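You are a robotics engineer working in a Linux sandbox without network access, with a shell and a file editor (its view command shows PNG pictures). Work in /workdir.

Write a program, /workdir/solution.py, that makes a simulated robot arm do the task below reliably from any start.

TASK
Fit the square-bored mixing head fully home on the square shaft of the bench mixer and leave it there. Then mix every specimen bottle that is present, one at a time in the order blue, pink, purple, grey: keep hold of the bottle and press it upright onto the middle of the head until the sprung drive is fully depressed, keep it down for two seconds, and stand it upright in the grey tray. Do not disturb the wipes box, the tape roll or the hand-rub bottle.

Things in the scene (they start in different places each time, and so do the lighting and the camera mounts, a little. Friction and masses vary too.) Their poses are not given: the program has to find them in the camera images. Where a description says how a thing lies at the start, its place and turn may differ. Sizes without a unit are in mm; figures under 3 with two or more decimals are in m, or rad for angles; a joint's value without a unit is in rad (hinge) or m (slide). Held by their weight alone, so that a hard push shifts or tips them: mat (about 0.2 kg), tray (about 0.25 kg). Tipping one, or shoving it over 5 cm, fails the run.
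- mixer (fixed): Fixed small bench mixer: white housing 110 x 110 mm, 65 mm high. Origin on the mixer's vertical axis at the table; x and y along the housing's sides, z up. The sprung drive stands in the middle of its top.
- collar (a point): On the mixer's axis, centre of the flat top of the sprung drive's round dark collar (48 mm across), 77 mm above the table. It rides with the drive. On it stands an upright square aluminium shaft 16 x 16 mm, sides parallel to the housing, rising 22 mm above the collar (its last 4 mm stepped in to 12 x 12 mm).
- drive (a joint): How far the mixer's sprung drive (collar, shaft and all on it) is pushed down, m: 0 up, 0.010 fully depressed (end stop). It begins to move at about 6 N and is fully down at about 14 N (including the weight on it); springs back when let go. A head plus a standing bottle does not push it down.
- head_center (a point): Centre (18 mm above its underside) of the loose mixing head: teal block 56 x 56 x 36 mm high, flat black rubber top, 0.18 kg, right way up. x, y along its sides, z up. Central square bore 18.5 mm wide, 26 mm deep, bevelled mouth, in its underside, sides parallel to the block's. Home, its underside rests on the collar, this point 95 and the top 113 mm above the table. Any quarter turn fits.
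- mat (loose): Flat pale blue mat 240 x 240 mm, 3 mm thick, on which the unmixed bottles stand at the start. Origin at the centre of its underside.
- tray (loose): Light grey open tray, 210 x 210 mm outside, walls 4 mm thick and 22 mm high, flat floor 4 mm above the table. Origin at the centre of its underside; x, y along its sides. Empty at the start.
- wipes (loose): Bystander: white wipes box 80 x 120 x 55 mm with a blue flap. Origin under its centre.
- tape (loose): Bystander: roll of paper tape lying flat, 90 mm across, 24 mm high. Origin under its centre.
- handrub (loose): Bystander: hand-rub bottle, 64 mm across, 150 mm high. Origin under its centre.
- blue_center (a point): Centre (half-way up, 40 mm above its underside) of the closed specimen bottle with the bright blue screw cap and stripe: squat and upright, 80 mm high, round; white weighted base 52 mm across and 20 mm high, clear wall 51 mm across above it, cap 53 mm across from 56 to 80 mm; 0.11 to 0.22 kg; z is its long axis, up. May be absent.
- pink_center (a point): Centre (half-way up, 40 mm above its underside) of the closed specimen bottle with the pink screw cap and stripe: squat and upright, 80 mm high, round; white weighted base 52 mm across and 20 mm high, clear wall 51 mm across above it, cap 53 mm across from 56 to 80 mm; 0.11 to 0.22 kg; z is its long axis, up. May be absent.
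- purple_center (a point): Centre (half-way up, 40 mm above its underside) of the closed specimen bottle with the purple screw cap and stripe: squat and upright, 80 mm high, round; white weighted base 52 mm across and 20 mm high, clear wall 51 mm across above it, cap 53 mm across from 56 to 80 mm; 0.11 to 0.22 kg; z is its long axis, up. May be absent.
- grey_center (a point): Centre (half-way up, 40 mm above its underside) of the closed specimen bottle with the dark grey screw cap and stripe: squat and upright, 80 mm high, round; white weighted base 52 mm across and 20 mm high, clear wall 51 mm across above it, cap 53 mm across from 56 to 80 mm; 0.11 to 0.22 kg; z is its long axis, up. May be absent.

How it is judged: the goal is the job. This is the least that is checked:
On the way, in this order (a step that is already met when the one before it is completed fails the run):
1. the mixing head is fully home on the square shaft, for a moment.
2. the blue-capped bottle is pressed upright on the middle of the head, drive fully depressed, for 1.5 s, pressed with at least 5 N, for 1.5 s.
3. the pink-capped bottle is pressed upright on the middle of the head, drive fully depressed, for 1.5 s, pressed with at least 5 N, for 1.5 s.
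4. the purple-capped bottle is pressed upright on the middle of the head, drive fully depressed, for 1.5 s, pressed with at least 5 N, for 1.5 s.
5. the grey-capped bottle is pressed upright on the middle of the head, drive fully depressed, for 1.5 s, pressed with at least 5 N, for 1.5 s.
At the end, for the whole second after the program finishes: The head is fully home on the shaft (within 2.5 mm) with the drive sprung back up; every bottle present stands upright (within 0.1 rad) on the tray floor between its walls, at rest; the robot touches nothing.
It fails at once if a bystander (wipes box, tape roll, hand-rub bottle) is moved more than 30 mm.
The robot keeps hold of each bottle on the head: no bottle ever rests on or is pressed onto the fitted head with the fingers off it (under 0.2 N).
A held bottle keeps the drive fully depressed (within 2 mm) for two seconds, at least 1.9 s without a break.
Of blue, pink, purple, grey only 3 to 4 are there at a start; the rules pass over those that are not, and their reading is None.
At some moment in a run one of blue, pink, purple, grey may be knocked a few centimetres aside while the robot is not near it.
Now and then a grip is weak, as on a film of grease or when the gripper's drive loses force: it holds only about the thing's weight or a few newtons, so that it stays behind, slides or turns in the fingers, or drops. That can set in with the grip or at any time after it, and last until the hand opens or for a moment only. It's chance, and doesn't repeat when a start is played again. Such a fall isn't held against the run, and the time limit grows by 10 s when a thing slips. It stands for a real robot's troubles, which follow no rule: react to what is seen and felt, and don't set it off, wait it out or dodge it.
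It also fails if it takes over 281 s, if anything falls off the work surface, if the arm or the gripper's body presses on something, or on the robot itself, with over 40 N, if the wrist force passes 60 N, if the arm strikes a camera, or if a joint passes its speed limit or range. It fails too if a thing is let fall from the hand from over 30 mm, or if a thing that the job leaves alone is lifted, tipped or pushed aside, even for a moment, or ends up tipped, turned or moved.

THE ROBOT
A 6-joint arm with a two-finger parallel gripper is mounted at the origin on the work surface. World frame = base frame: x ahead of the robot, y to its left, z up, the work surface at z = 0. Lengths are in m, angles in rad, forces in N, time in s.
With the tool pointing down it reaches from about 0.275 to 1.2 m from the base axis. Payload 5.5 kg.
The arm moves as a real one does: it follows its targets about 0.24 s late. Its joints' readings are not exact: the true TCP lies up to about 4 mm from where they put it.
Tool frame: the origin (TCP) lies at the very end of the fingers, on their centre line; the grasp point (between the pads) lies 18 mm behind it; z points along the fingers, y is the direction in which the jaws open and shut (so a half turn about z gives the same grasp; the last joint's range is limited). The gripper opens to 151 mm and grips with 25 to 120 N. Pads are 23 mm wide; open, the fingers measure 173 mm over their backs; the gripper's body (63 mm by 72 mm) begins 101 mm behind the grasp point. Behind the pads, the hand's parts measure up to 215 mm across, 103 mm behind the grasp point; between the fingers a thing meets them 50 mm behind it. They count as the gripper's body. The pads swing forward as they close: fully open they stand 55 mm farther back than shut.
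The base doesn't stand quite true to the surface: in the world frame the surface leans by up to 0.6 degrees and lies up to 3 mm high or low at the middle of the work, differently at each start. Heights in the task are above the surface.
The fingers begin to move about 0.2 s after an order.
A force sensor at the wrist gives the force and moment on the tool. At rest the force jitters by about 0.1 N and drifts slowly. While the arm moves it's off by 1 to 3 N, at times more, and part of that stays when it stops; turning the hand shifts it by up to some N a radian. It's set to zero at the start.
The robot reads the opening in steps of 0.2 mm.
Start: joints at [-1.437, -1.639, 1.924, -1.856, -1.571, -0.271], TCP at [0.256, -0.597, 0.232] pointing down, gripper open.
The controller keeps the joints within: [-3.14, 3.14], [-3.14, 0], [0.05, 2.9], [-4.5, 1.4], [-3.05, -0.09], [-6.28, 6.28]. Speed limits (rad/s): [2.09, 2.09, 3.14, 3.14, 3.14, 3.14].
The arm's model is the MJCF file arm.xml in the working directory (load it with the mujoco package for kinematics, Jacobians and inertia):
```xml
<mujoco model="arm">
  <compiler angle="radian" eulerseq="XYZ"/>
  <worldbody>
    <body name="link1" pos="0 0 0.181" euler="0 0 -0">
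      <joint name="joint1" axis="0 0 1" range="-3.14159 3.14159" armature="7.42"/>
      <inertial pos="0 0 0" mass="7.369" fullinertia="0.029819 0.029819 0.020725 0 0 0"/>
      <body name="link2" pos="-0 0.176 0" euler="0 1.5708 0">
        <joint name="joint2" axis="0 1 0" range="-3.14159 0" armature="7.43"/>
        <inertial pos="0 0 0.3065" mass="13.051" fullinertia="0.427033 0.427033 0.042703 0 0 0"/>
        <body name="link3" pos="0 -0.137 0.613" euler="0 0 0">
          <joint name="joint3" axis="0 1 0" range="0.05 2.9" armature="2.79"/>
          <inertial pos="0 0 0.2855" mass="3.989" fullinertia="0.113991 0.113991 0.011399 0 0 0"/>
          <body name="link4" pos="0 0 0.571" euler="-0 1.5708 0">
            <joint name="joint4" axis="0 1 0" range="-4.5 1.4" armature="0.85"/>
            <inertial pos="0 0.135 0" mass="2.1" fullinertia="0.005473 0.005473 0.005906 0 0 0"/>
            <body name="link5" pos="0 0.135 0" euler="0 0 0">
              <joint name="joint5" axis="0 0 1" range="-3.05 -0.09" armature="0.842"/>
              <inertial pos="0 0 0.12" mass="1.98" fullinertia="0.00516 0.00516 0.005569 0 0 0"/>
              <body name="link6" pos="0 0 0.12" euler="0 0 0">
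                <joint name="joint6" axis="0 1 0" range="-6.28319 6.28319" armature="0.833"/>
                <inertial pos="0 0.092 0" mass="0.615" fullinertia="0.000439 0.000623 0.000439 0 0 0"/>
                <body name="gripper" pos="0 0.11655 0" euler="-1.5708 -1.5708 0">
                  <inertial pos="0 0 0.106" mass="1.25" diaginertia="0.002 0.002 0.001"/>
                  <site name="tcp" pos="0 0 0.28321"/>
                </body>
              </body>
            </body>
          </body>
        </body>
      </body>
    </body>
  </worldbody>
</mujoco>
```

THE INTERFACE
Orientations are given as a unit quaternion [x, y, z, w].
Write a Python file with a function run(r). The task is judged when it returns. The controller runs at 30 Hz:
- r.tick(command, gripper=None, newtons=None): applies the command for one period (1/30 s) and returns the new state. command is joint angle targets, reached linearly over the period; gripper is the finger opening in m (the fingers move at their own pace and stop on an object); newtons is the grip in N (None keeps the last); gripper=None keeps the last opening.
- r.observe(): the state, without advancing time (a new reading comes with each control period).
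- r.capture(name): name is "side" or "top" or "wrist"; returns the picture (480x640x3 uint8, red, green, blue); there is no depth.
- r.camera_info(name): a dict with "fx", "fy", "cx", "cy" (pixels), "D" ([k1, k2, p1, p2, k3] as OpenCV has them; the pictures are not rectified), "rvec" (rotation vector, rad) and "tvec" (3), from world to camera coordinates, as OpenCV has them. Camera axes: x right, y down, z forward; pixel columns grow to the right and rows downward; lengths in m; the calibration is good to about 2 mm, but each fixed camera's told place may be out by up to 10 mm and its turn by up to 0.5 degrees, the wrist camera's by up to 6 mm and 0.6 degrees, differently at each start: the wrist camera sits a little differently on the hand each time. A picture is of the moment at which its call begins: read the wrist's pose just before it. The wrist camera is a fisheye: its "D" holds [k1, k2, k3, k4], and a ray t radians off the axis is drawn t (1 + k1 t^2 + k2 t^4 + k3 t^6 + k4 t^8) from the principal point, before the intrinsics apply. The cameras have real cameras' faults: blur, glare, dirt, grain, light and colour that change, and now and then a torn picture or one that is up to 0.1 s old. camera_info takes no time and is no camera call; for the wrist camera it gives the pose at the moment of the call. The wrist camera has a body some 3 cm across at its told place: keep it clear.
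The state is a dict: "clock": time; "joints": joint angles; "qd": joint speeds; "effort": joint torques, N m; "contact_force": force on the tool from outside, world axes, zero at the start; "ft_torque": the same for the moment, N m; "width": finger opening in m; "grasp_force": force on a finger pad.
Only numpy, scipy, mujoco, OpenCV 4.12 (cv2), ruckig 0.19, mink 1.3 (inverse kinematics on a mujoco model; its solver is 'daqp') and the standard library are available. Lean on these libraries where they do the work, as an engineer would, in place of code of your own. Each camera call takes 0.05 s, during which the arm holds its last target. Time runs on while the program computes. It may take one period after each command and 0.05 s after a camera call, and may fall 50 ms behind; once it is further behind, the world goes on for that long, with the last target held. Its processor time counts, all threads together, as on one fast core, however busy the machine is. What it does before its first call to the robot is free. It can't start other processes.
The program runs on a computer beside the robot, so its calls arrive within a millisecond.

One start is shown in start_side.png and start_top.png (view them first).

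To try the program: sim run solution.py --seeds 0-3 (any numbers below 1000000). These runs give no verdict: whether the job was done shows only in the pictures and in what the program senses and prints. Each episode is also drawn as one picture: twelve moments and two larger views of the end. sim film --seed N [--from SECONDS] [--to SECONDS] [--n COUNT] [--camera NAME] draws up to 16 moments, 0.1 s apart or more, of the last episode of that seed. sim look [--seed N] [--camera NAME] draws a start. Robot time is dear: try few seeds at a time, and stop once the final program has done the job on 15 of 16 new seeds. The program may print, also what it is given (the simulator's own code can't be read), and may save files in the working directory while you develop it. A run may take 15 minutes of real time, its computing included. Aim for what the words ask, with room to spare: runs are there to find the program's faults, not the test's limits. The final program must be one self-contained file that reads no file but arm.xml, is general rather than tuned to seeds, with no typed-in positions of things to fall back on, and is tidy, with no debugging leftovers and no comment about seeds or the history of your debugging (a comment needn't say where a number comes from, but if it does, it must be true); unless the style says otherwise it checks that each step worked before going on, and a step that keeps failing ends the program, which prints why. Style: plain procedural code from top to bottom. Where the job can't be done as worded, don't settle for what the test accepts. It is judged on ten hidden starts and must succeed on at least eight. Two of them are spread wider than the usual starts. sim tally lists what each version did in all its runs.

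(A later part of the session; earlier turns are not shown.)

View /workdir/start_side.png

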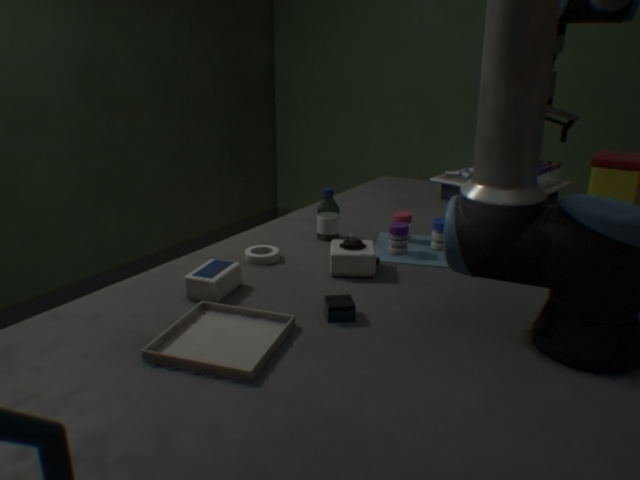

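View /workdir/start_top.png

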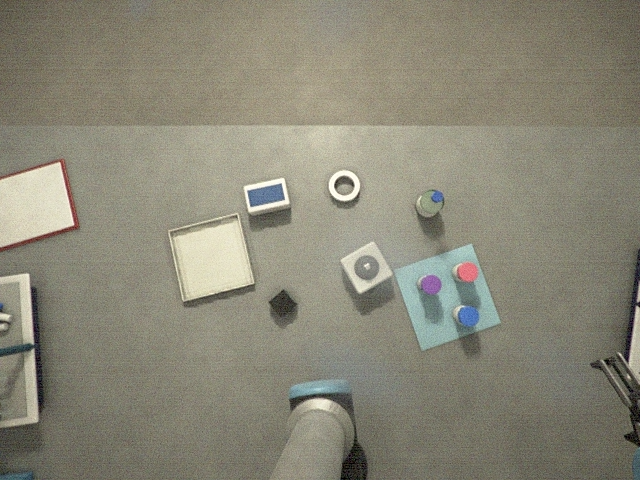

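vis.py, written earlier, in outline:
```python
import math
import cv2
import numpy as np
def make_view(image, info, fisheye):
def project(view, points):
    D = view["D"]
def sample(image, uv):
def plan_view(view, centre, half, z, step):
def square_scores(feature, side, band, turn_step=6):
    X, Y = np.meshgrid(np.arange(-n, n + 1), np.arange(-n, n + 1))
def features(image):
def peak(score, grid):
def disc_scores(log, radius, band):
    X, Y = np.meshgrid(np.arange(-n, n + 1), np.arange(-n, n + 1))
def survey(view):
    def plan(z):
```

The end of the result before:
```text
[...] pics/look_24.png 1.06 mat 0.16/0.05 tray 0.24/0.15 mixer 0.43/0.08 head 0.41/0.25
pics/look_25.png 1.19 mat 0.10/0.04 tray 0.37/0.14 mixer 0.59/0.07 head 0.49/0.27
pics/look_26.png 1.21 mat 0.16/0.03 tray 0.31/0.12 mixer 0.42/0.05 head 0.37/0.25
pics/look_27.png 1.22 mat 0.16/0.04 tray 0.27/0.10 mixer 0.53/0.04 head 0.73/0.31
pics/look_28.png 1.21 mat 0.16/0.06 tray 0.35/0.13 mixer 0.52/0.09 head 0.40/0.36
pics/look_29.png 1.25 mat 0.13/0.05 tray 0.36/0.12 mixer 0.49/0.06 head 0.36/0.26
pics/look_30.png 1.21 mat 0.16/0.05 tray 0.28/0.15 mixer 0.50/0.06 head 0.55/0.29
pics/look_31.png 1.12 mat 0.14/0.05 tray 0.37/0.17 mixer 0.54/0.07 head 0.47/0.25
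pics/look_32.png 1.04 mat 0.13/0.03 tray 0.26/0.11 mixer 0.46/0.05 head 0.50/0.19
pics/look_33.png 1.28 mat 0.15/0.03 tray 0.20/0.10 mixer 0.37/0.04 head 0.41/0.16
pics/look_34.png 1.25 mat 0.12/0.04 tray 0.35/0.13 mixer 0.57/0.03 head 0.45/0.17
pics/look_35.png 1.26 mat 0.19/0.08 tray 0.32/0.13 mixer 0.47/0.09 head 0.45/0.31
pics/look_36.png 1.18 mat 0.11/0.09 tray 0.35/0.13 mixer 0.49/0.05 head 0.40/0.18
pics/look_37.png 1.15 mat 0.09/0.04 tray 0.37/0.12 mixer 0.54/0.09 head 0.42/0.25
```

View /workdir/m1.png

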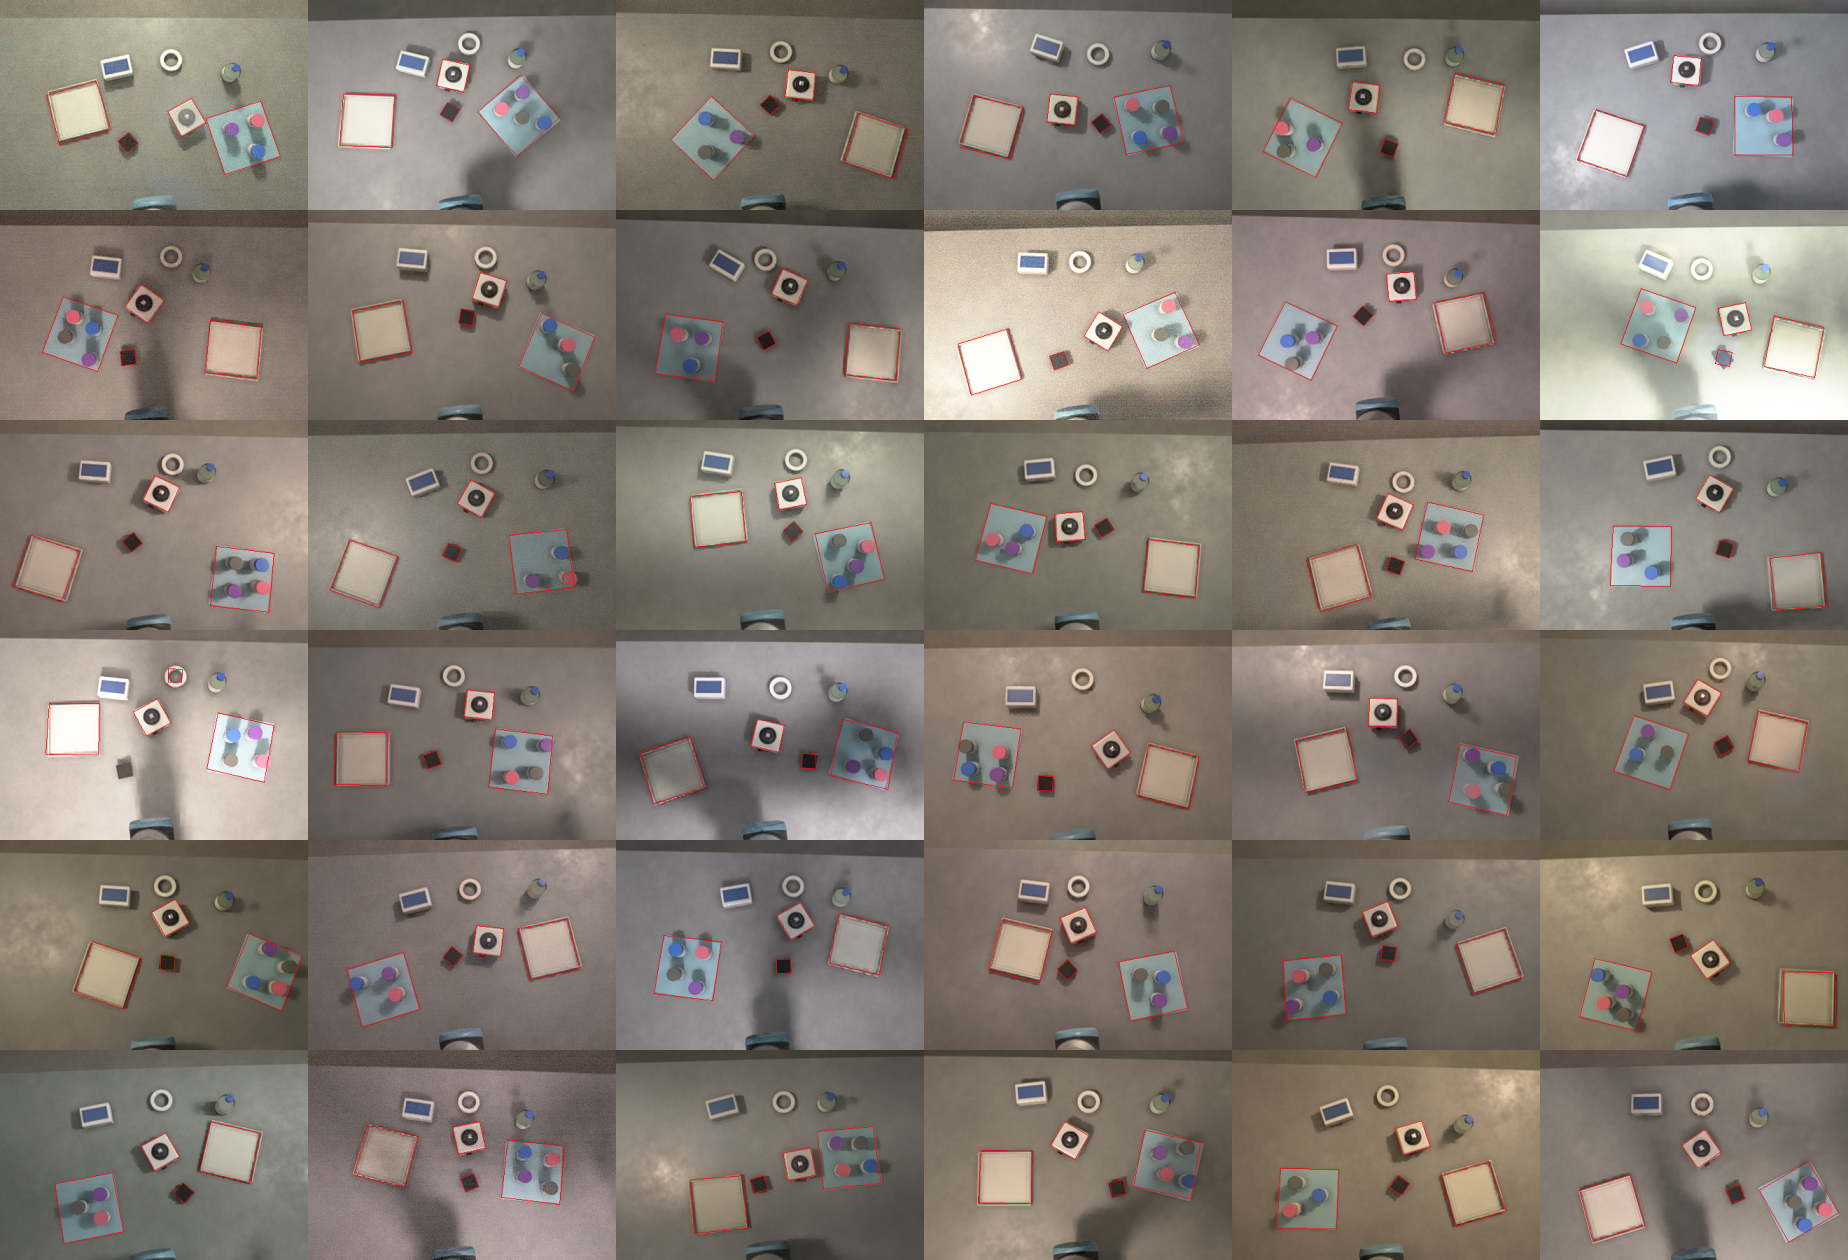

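```bash
cd /workdir; cat > mot.py <<'E'
import mujoco
from ruckig import InputParameter, Ruckig, Trajectory
from scipy.spatial.transform import Rotation
DT=1/30
MODEL=mujoco.MjModel.from_xml_path("arm.xml"); DATA=mujoco.MjData(MODEL)
LOG=[]
def forward(q):
    DATA.qpos[:]=q; mujoco.mj_kinematics(MODEL,DATA)
    return DATA.site_xpos[0].copy(), DATA.site_xmat[0].reshape(3,3).copy()
def inverse(q,p,R):
    q=q.copy(); J=np.zeros((6,6))
    for _ in range(20):
        p0,R0=forward(q); e=np.r_[p-p0,cv2.Rodrigues(R@R0.T)[0].ravel()]
        if np.abs(e).max()<1e-5: break
        mujoco.mj_comPos(MODEL,DATA); mujoco.mj_jacSite(MODEL,DATA,J[:3],J[3:],0)
        q+=np.linalg.solve(J,e)
    return q
def down(yaw): c,s=math.cos(yaw),math.sin(yaw); return np.array([[c,s,0],[s,-c,0],[0,0,-1.]])
A={}
def tick(r,p,yaw,**k):
    A['q']=inverse(A['q'],p,down(yaw)); A['p']=p.copy(); A['yaw']=yaw
    s=r.tick(A['q'],**k); LOG.append((p.copy(),yaw,A['q'].copy(),s)); return s
def move(r,p,yaw,v=.4,a=.8):
    p=np.array(p,float);p0=A['p'];y0=A['yaw']
    L=max(np.linalg.norm(p-p0),abs(yaw-y0)*.22,1e-4)
    i=InputParameter(1);i.target_position=[L];i.max_velocity=[v];i.max_acceleration=[a];i.max_jerk=[5.]
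    T=Trajectory(1);Ruckig(1).calculate(i,T)
    for k in range(1,int(T.duration/DT)+2):
        u=T.at_time(min(k*DT,T.duration))[0][0]/L; tick(r,p0+u*(p-p0),y0+u*(yaw-y0))
def wait(r,t,**k):
    for _ in range(round(t/DT)): s=tick(r,A['p'],A['yaw'],**k)
    return s
def init(r):
    q=r.observe()['joints'];p,R=forward(q);A.update(q=q.copy(),p=p,yaw=q[0]-q[5])
E
cat > p1.py <<'E'
import pickle,time
def run(r):
    init(r)
    tops=[r.capture('top') for _ in range(5)]
    v=make_view(np.median(tops,0).astype(np.uint8),r.camera_info('top'),False)
    S=survey(v); print(S, r.observe()['clock'])
    D=dict(top=v,S=S,views=[])
    def shot(tag):
        wait(r,.6); s=r.observe(); i=r.camera_info('wrist'); D['views'].append((tag,s,i,[r.capture('wrist') for _ in range(3)]))
    move(r,A['p']+[0,0,.02],A['yaw'])
    move(r,[*S['mat'][0],.2],0); shot('mat')
    for k,y in enumerate([-2.1,0,2.1]):
        move(r,[*S['mixer'][0],.16],y); shot('mixer')
    y=(S['head'][1]+np.pi/4)%(np.pi/2)-np.pi/4
    move(r,[*S['head'][0],.16],y); shot('head')
    wait(r,1.5,gripper=.085); move(r,[*S['head'][0],.11],y); shot('head')
    move(r,[*S['head'][0],.2],y);move(r,[*S['tray'][0],.2],0); shot('tray')
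    move(r,[*S['mat'][0],.2],0);move(r,[*S['mat'][0],.13],0); shot('mat')
    wait(r,1.2,gripper=.053); shot('w53'); wait(r,1.2,gripper=.0); shot('w0')
    D['log']=LOG
    pickle.dump(D,open('data/p1_%d.pkl'%int(time.time()*1000),'wb'))
E
cat vis.py mot.py p1.py > probe1.py; sim run probe1.py --seeds 1,9,11 || sim run probe1.py --seeds 9-11
```

```text
seed 1: ran (29.72 s, 0.61 s of it while the program computed)
  peaks (forces smoothed over 0.04 s; joint_speed as a share of its limit): {'wrist_N': 1.37, 'joint_speed': 0.71}
  printed:
    {'mat': (array([ 0.54, -0.2 ]), np.float32(0.62831855), np.float32(0.17520969), np.float32(0.034084447)), 'tray': (array([0.532, 0.416]), np.float32(1.4660766), np.float32(0.29687244), np.float32(0.1179965)), 'mixer': (array([0.696, 0.064]), np.float32(1.3613569), np.float32(0.5213834), np.float32(0.04591142)), 'head': (array([0.556, 0.084]), np.float32(1.0471976), np.float32(0.4090808), np.float32(0.24953467))} 0.8583
seed 9: ran (29.06 s, 0.57 s of it while the program computed)
  peaks (forces smoothed over 0.04 s; joint_speed as a share of its limit): {'wrist_N': 1.36, 'joint_speed': 0.67}
  printed:
    {'mat': (array([ 0.536, -0.312]), np.float32(0.31415927), np.float32(0.15499005), np.float32(0.053409018)), 'tray': (array([0.428, 0.384]), np.float32(0.31415927), np.float32(0.14454794), np.float32(0.10253556)), 'mixer': (array([ 0.532, -0.072]), np.float32(0.9424778), np.float32(0.41020125), np.float32(0.047963988)), 'head': (array([0.424, 0.104]), np.float32(0.34906584), np.float32(0.2968846), np.float32(0.21525988))} 0.825
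seed 11: ran (30.09 s, 0.57 s of it while the program computed)
  peaks (forces smoothed over 0.04 s; joint_speed as a share of its limit): {'wrist_N': 1.36, 'joint_speed': 0.57}
  printed:
    {'mat': (array([0.54 , 0.184]), np.float32(1.2566371), np.float32(0.11981693), np.float32(0.02477237)), 'tray': (array([ 0.452, -0.364]), np.float32(1.3613569), np.float32(0.1225295), np.float32(0.0991541)), 'mixer': (array([ 0.56 , -0.124]), np.float32(0.20943952), np.float32(0.28541356), np.float32(0.02500609)), 'head': (array([ 0.416, -0.076]), np.float32(1.3962634), np.float32(0.16497456), np.float32(0.1098121))} 0.825
seed 1 drawn, picture: /workdir/pics/film_5_1.png
seed 9 drawn, picture: /workdir/pics/film_5_9.png
seed 11 drawn, picture: /workdir/pics/film_5_11.png
3 run
```

```bash
cd /workdir; cat > t3.py <<'E'
import pickle,glob,cv2,numpy as np
for j,f in enumerate(sorted(glob.glob('data/p1*'))):
    D=pickle.load(open(f,'rb'))
    im=[v[3][0][...,::-1] for v in D['views']]
    cv2.imwrite(f'w{j}.png',np.vstack([np.hstack(im[i:i+3]) for i in (0,3,6)]))
L=D['log']; q=np.array([l[2] for l in L]); m=np.array([l[3]['joints'] for l in L]); F=np.array([l[3]['contact_force'] for l in L])
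for lag in range(4,10): print(lag,np.abs(q[:-lag]-m[lag:]).max(0).round(4))
for t,s,i,_ in D['views']: print(t,s['clock'],s['contact_force'].round(2),s['ft_torque'].round(3),s['width'])
k=[i for i in range(1,len(q)) if np.abs(q[i]-q[i-1]).max()<1e-7 and np.abs(q[i-1]-q[i-2]).max()>1e-7]
for i in k[:3]: print(np.abs(m[i:i+18]-q[i]).max(1).round(4))
print([round(l[3]['width']*1000) for l in L[-110:]])
E
python t3.py
```

View /workdir/w0.png

View /workdir/w2.png

```text
4 [8.360e-02 3.980e-02 2.670e-02 3.960e-02 1.000e-04 2.124e-01]
5 [5.600e-02 2.780e-02 1.950e-02 2.900e-02 1.000e-04 1.471e-01]
6 [0.0344 0.0173 0.0137 0.0206 0.0001 0.0893]
7 [0.0224 0.0111 0.0106 0.0171 0.0001 0.0525]
8 [4.490e-02 2.210e-02 1.800e-02 2.790e-02 1.000e-04 1.063e-01]
9 [6.960e-02 3.440e-02 2.610e-02 3.970e-02 1.000e-04 1.664e-01]
mat 3.6583 [-0.51  2.47 -0.43] [-0.019 -0.017 -0.027] 0.150715
mixer 6.2417 [-1.67 -1.85 -0.47] [ 0.014 -0.015 -0.027] 0.150715
mixer 8.825 [-1.02  2.57 -0.46] [-0.021 -0.036 -0.018] 0.150715
mixer 11.4083 [-4.97  0.64 -0.21] [ 0.002 -0.05  -0.096] 0.150715
head 13.7917 [-1.67  2.48 -0.67] [-0.01  -0.041 -0.028] 0.150715
head 16.7417 [-1.72  2.33 -0.38] [-0.013 -0.037 -0.035] 0.084925
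tray 19.725 [-0.98  2.28 -0.06] [-0.008 -0.022 -0.017] 0.084925
mat 23.7083 [-0.87  2.29 -0.3 ] [-0.023 -0.02  -0.028] 0.084925
w53 25.6583 [-0.86  2.11 -0.46] [-0.01  -0.026 -0.018] 0.053105
w0 27.6083 [-1.    2.24 -0.35] [-0.022 -0.019 -0.019] 0.0
[0.0124 0.0102 0.0084 0.0068 0.0055 0.0044 0.0036 0.003  0.0032 0.0053
 0.0082 0.012  0.0168 0.0226 0.0295 0.0376 0.0468 0.0572]
[0.0269 0.0216 0.0173 0.0139 0.0111 0.0088 0.007  0.0055 0.0044 0.0035
 0.0027 0.0021 0.0017 0.0013 0.001  0.0008 0.0007 0.0005]
[0.078  0.0629 0.0505 0.0404 0.0322 0.0256 0.0204 0.0161 0.0128 0.0101
 0.008  0.0063 0.005  0.0039 0.0031 0.0024 0.0019 0.0015]
[85, 85, 85, 85, 85, 85, 85, 85, 81, 76, 71, 65, 60, 55, 53, 53, 53, 53, 53, 53, 53, 53, 53, 53, 53, 53, 53, 53, 53, 53, 53, 53, 53, 53, 53, 53, 53, 53, 53, 53, 53, 53, 53, 53, 53, 53, 53, 53, 53, 53, 53, 53, 53, 53, 53, 53, 53, 53, 53, 53, 53, 53, 49, 44, 39, 33, 28, 23, 17, 12, 7, 2, 0, 0, 0, 0, 0, 0, 0, 0, 0, 0, 0, 0, 0, 0, 0, 0, 0, 0, 0, 0, 0, 0, 0, 0, 0, 0, 0, 0, 0, 0, 0, 0, 0, 0, 0, 0, 0, 0]
```

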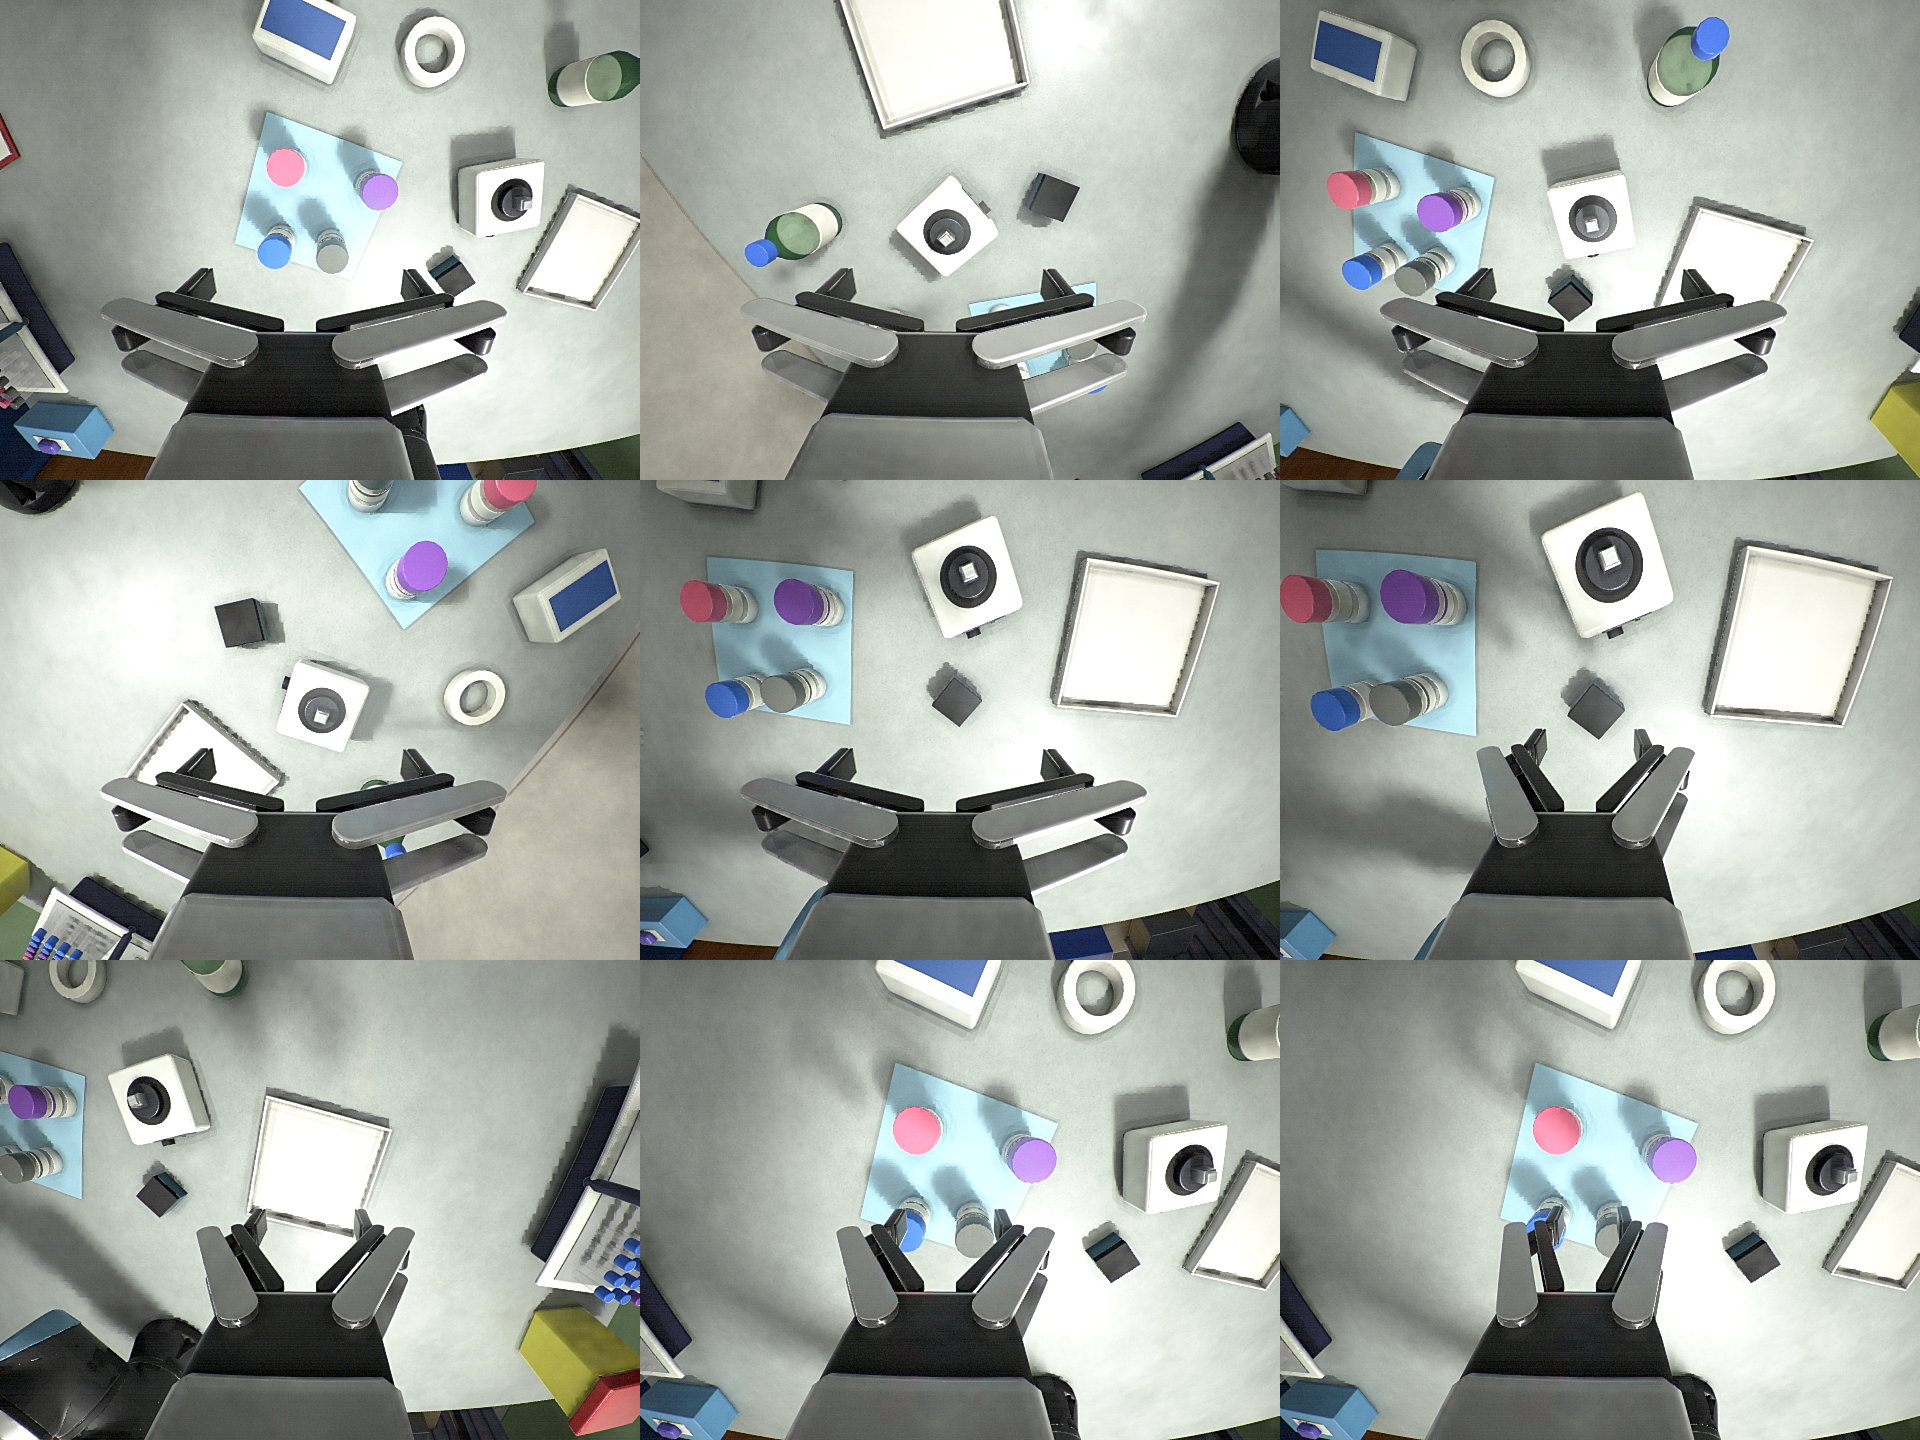

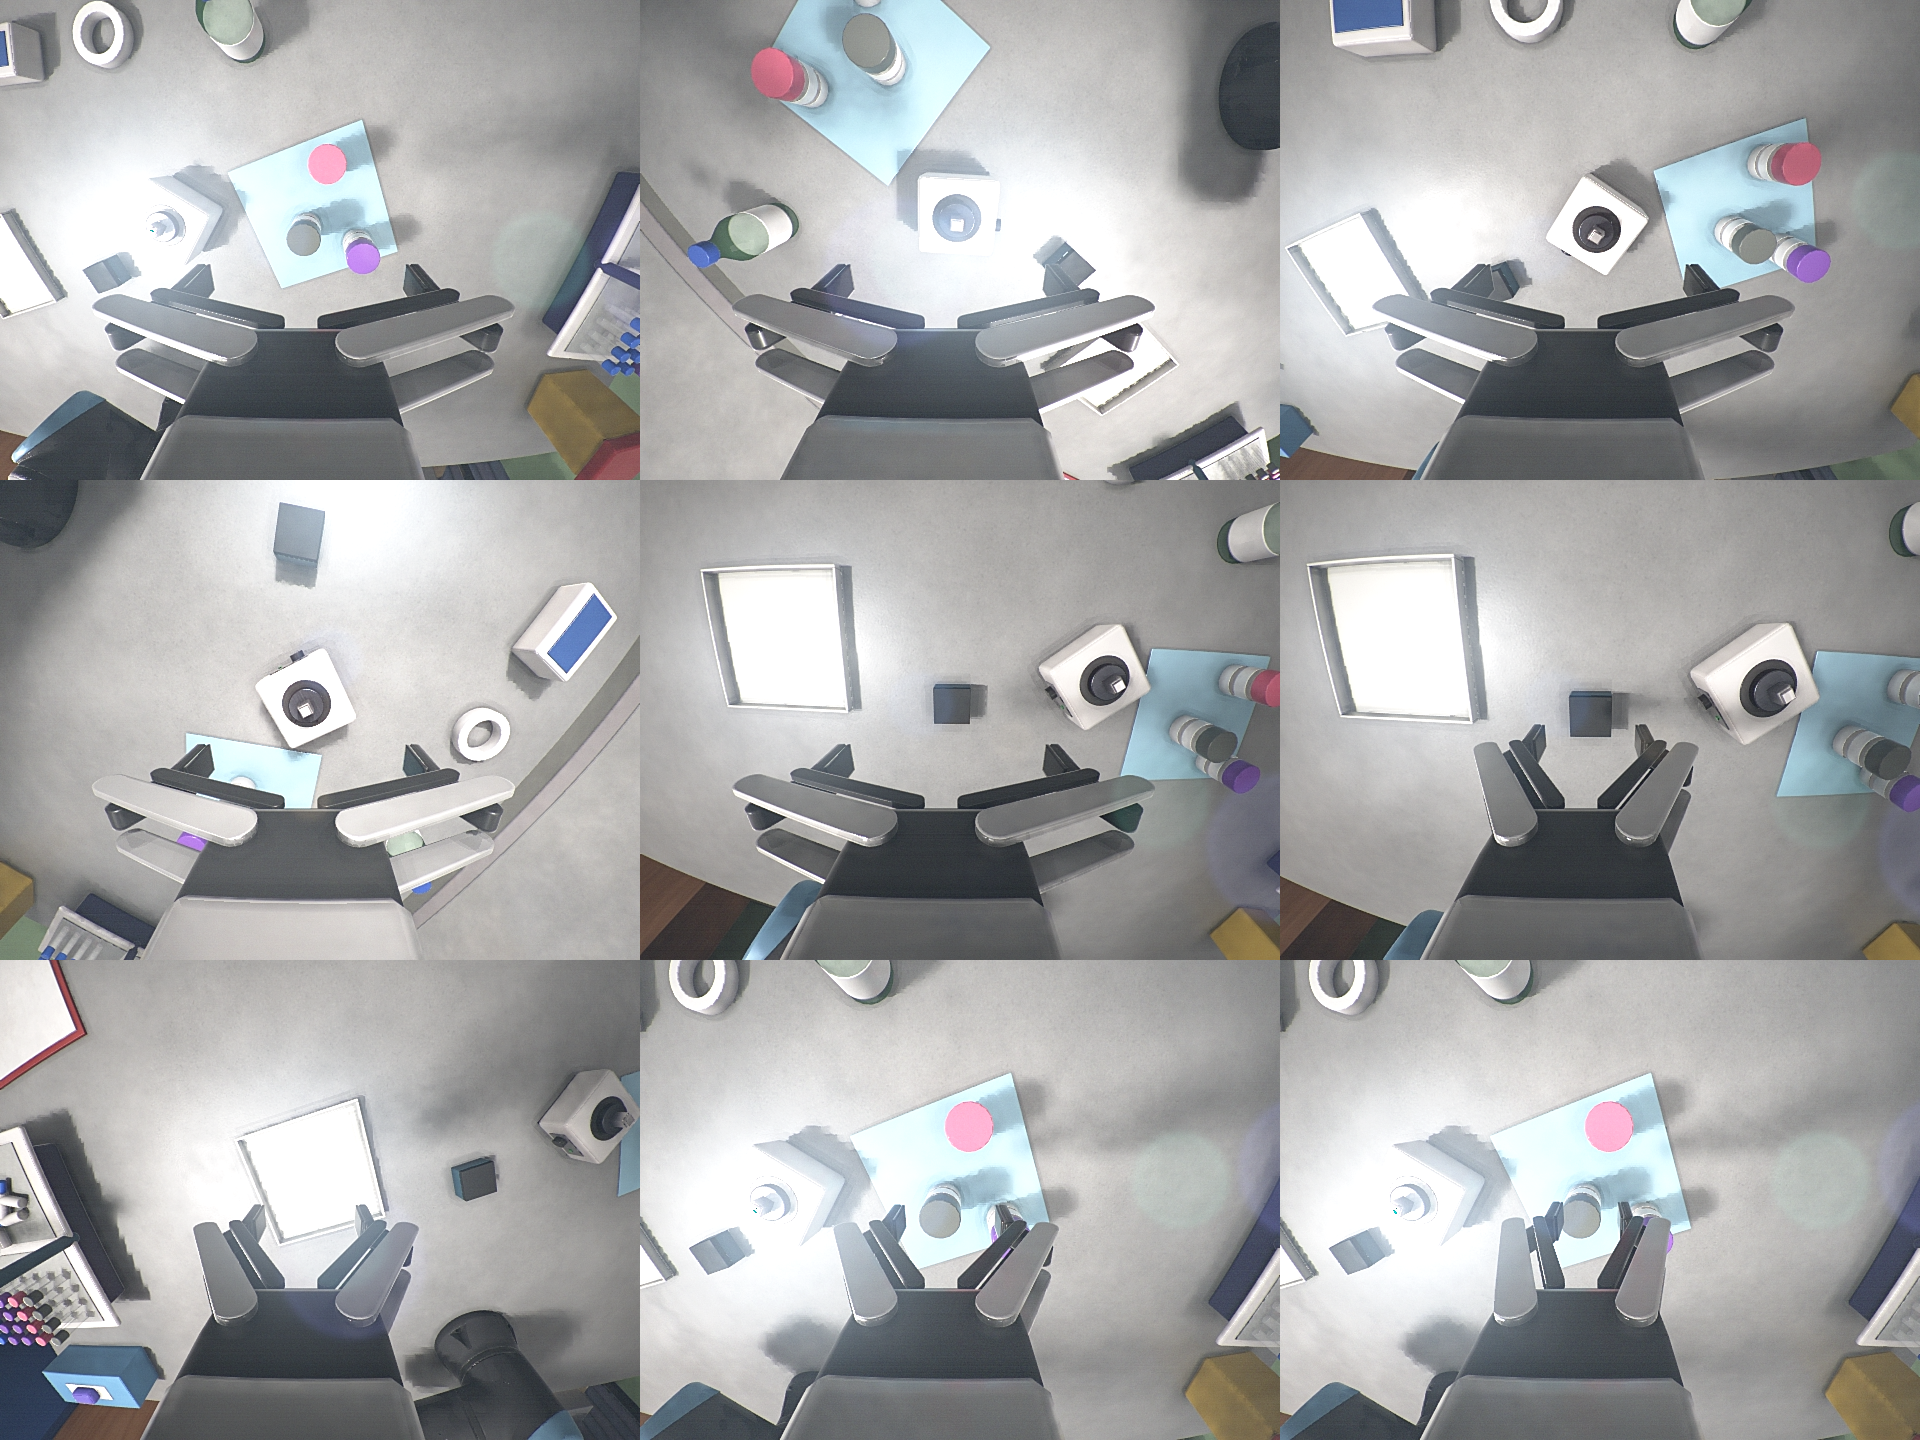

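```bash
cd /workdir; cat > t4.py <<'E'
from vis import *
import pickle,glob
rows=[]
for j,f in enumerate(sorted(glob.glob('data/p1*'))):
    D=pickle.load(open(f,'rb')); row=[]
    for k,name,z,h in [(1,'mixer',.065,.08),(2,'mixer',.065,.08),(5,'head',.036,.06),(0,'mat',.08,.16)]:
        t,s,i,ims=D['views'][k]; v=make_view(np.median(ims,0).astype(np.uint8),i,True)
        im,g=plan_view(v,D['S'][name][0],(h,h),z,h/230); row.append(im[...,::-1])
    rows.append(np.hstack(row))
cv2.imwrite('a.png',np.vstack(rows))
E
python t4.py
```

View /workdir/a.png

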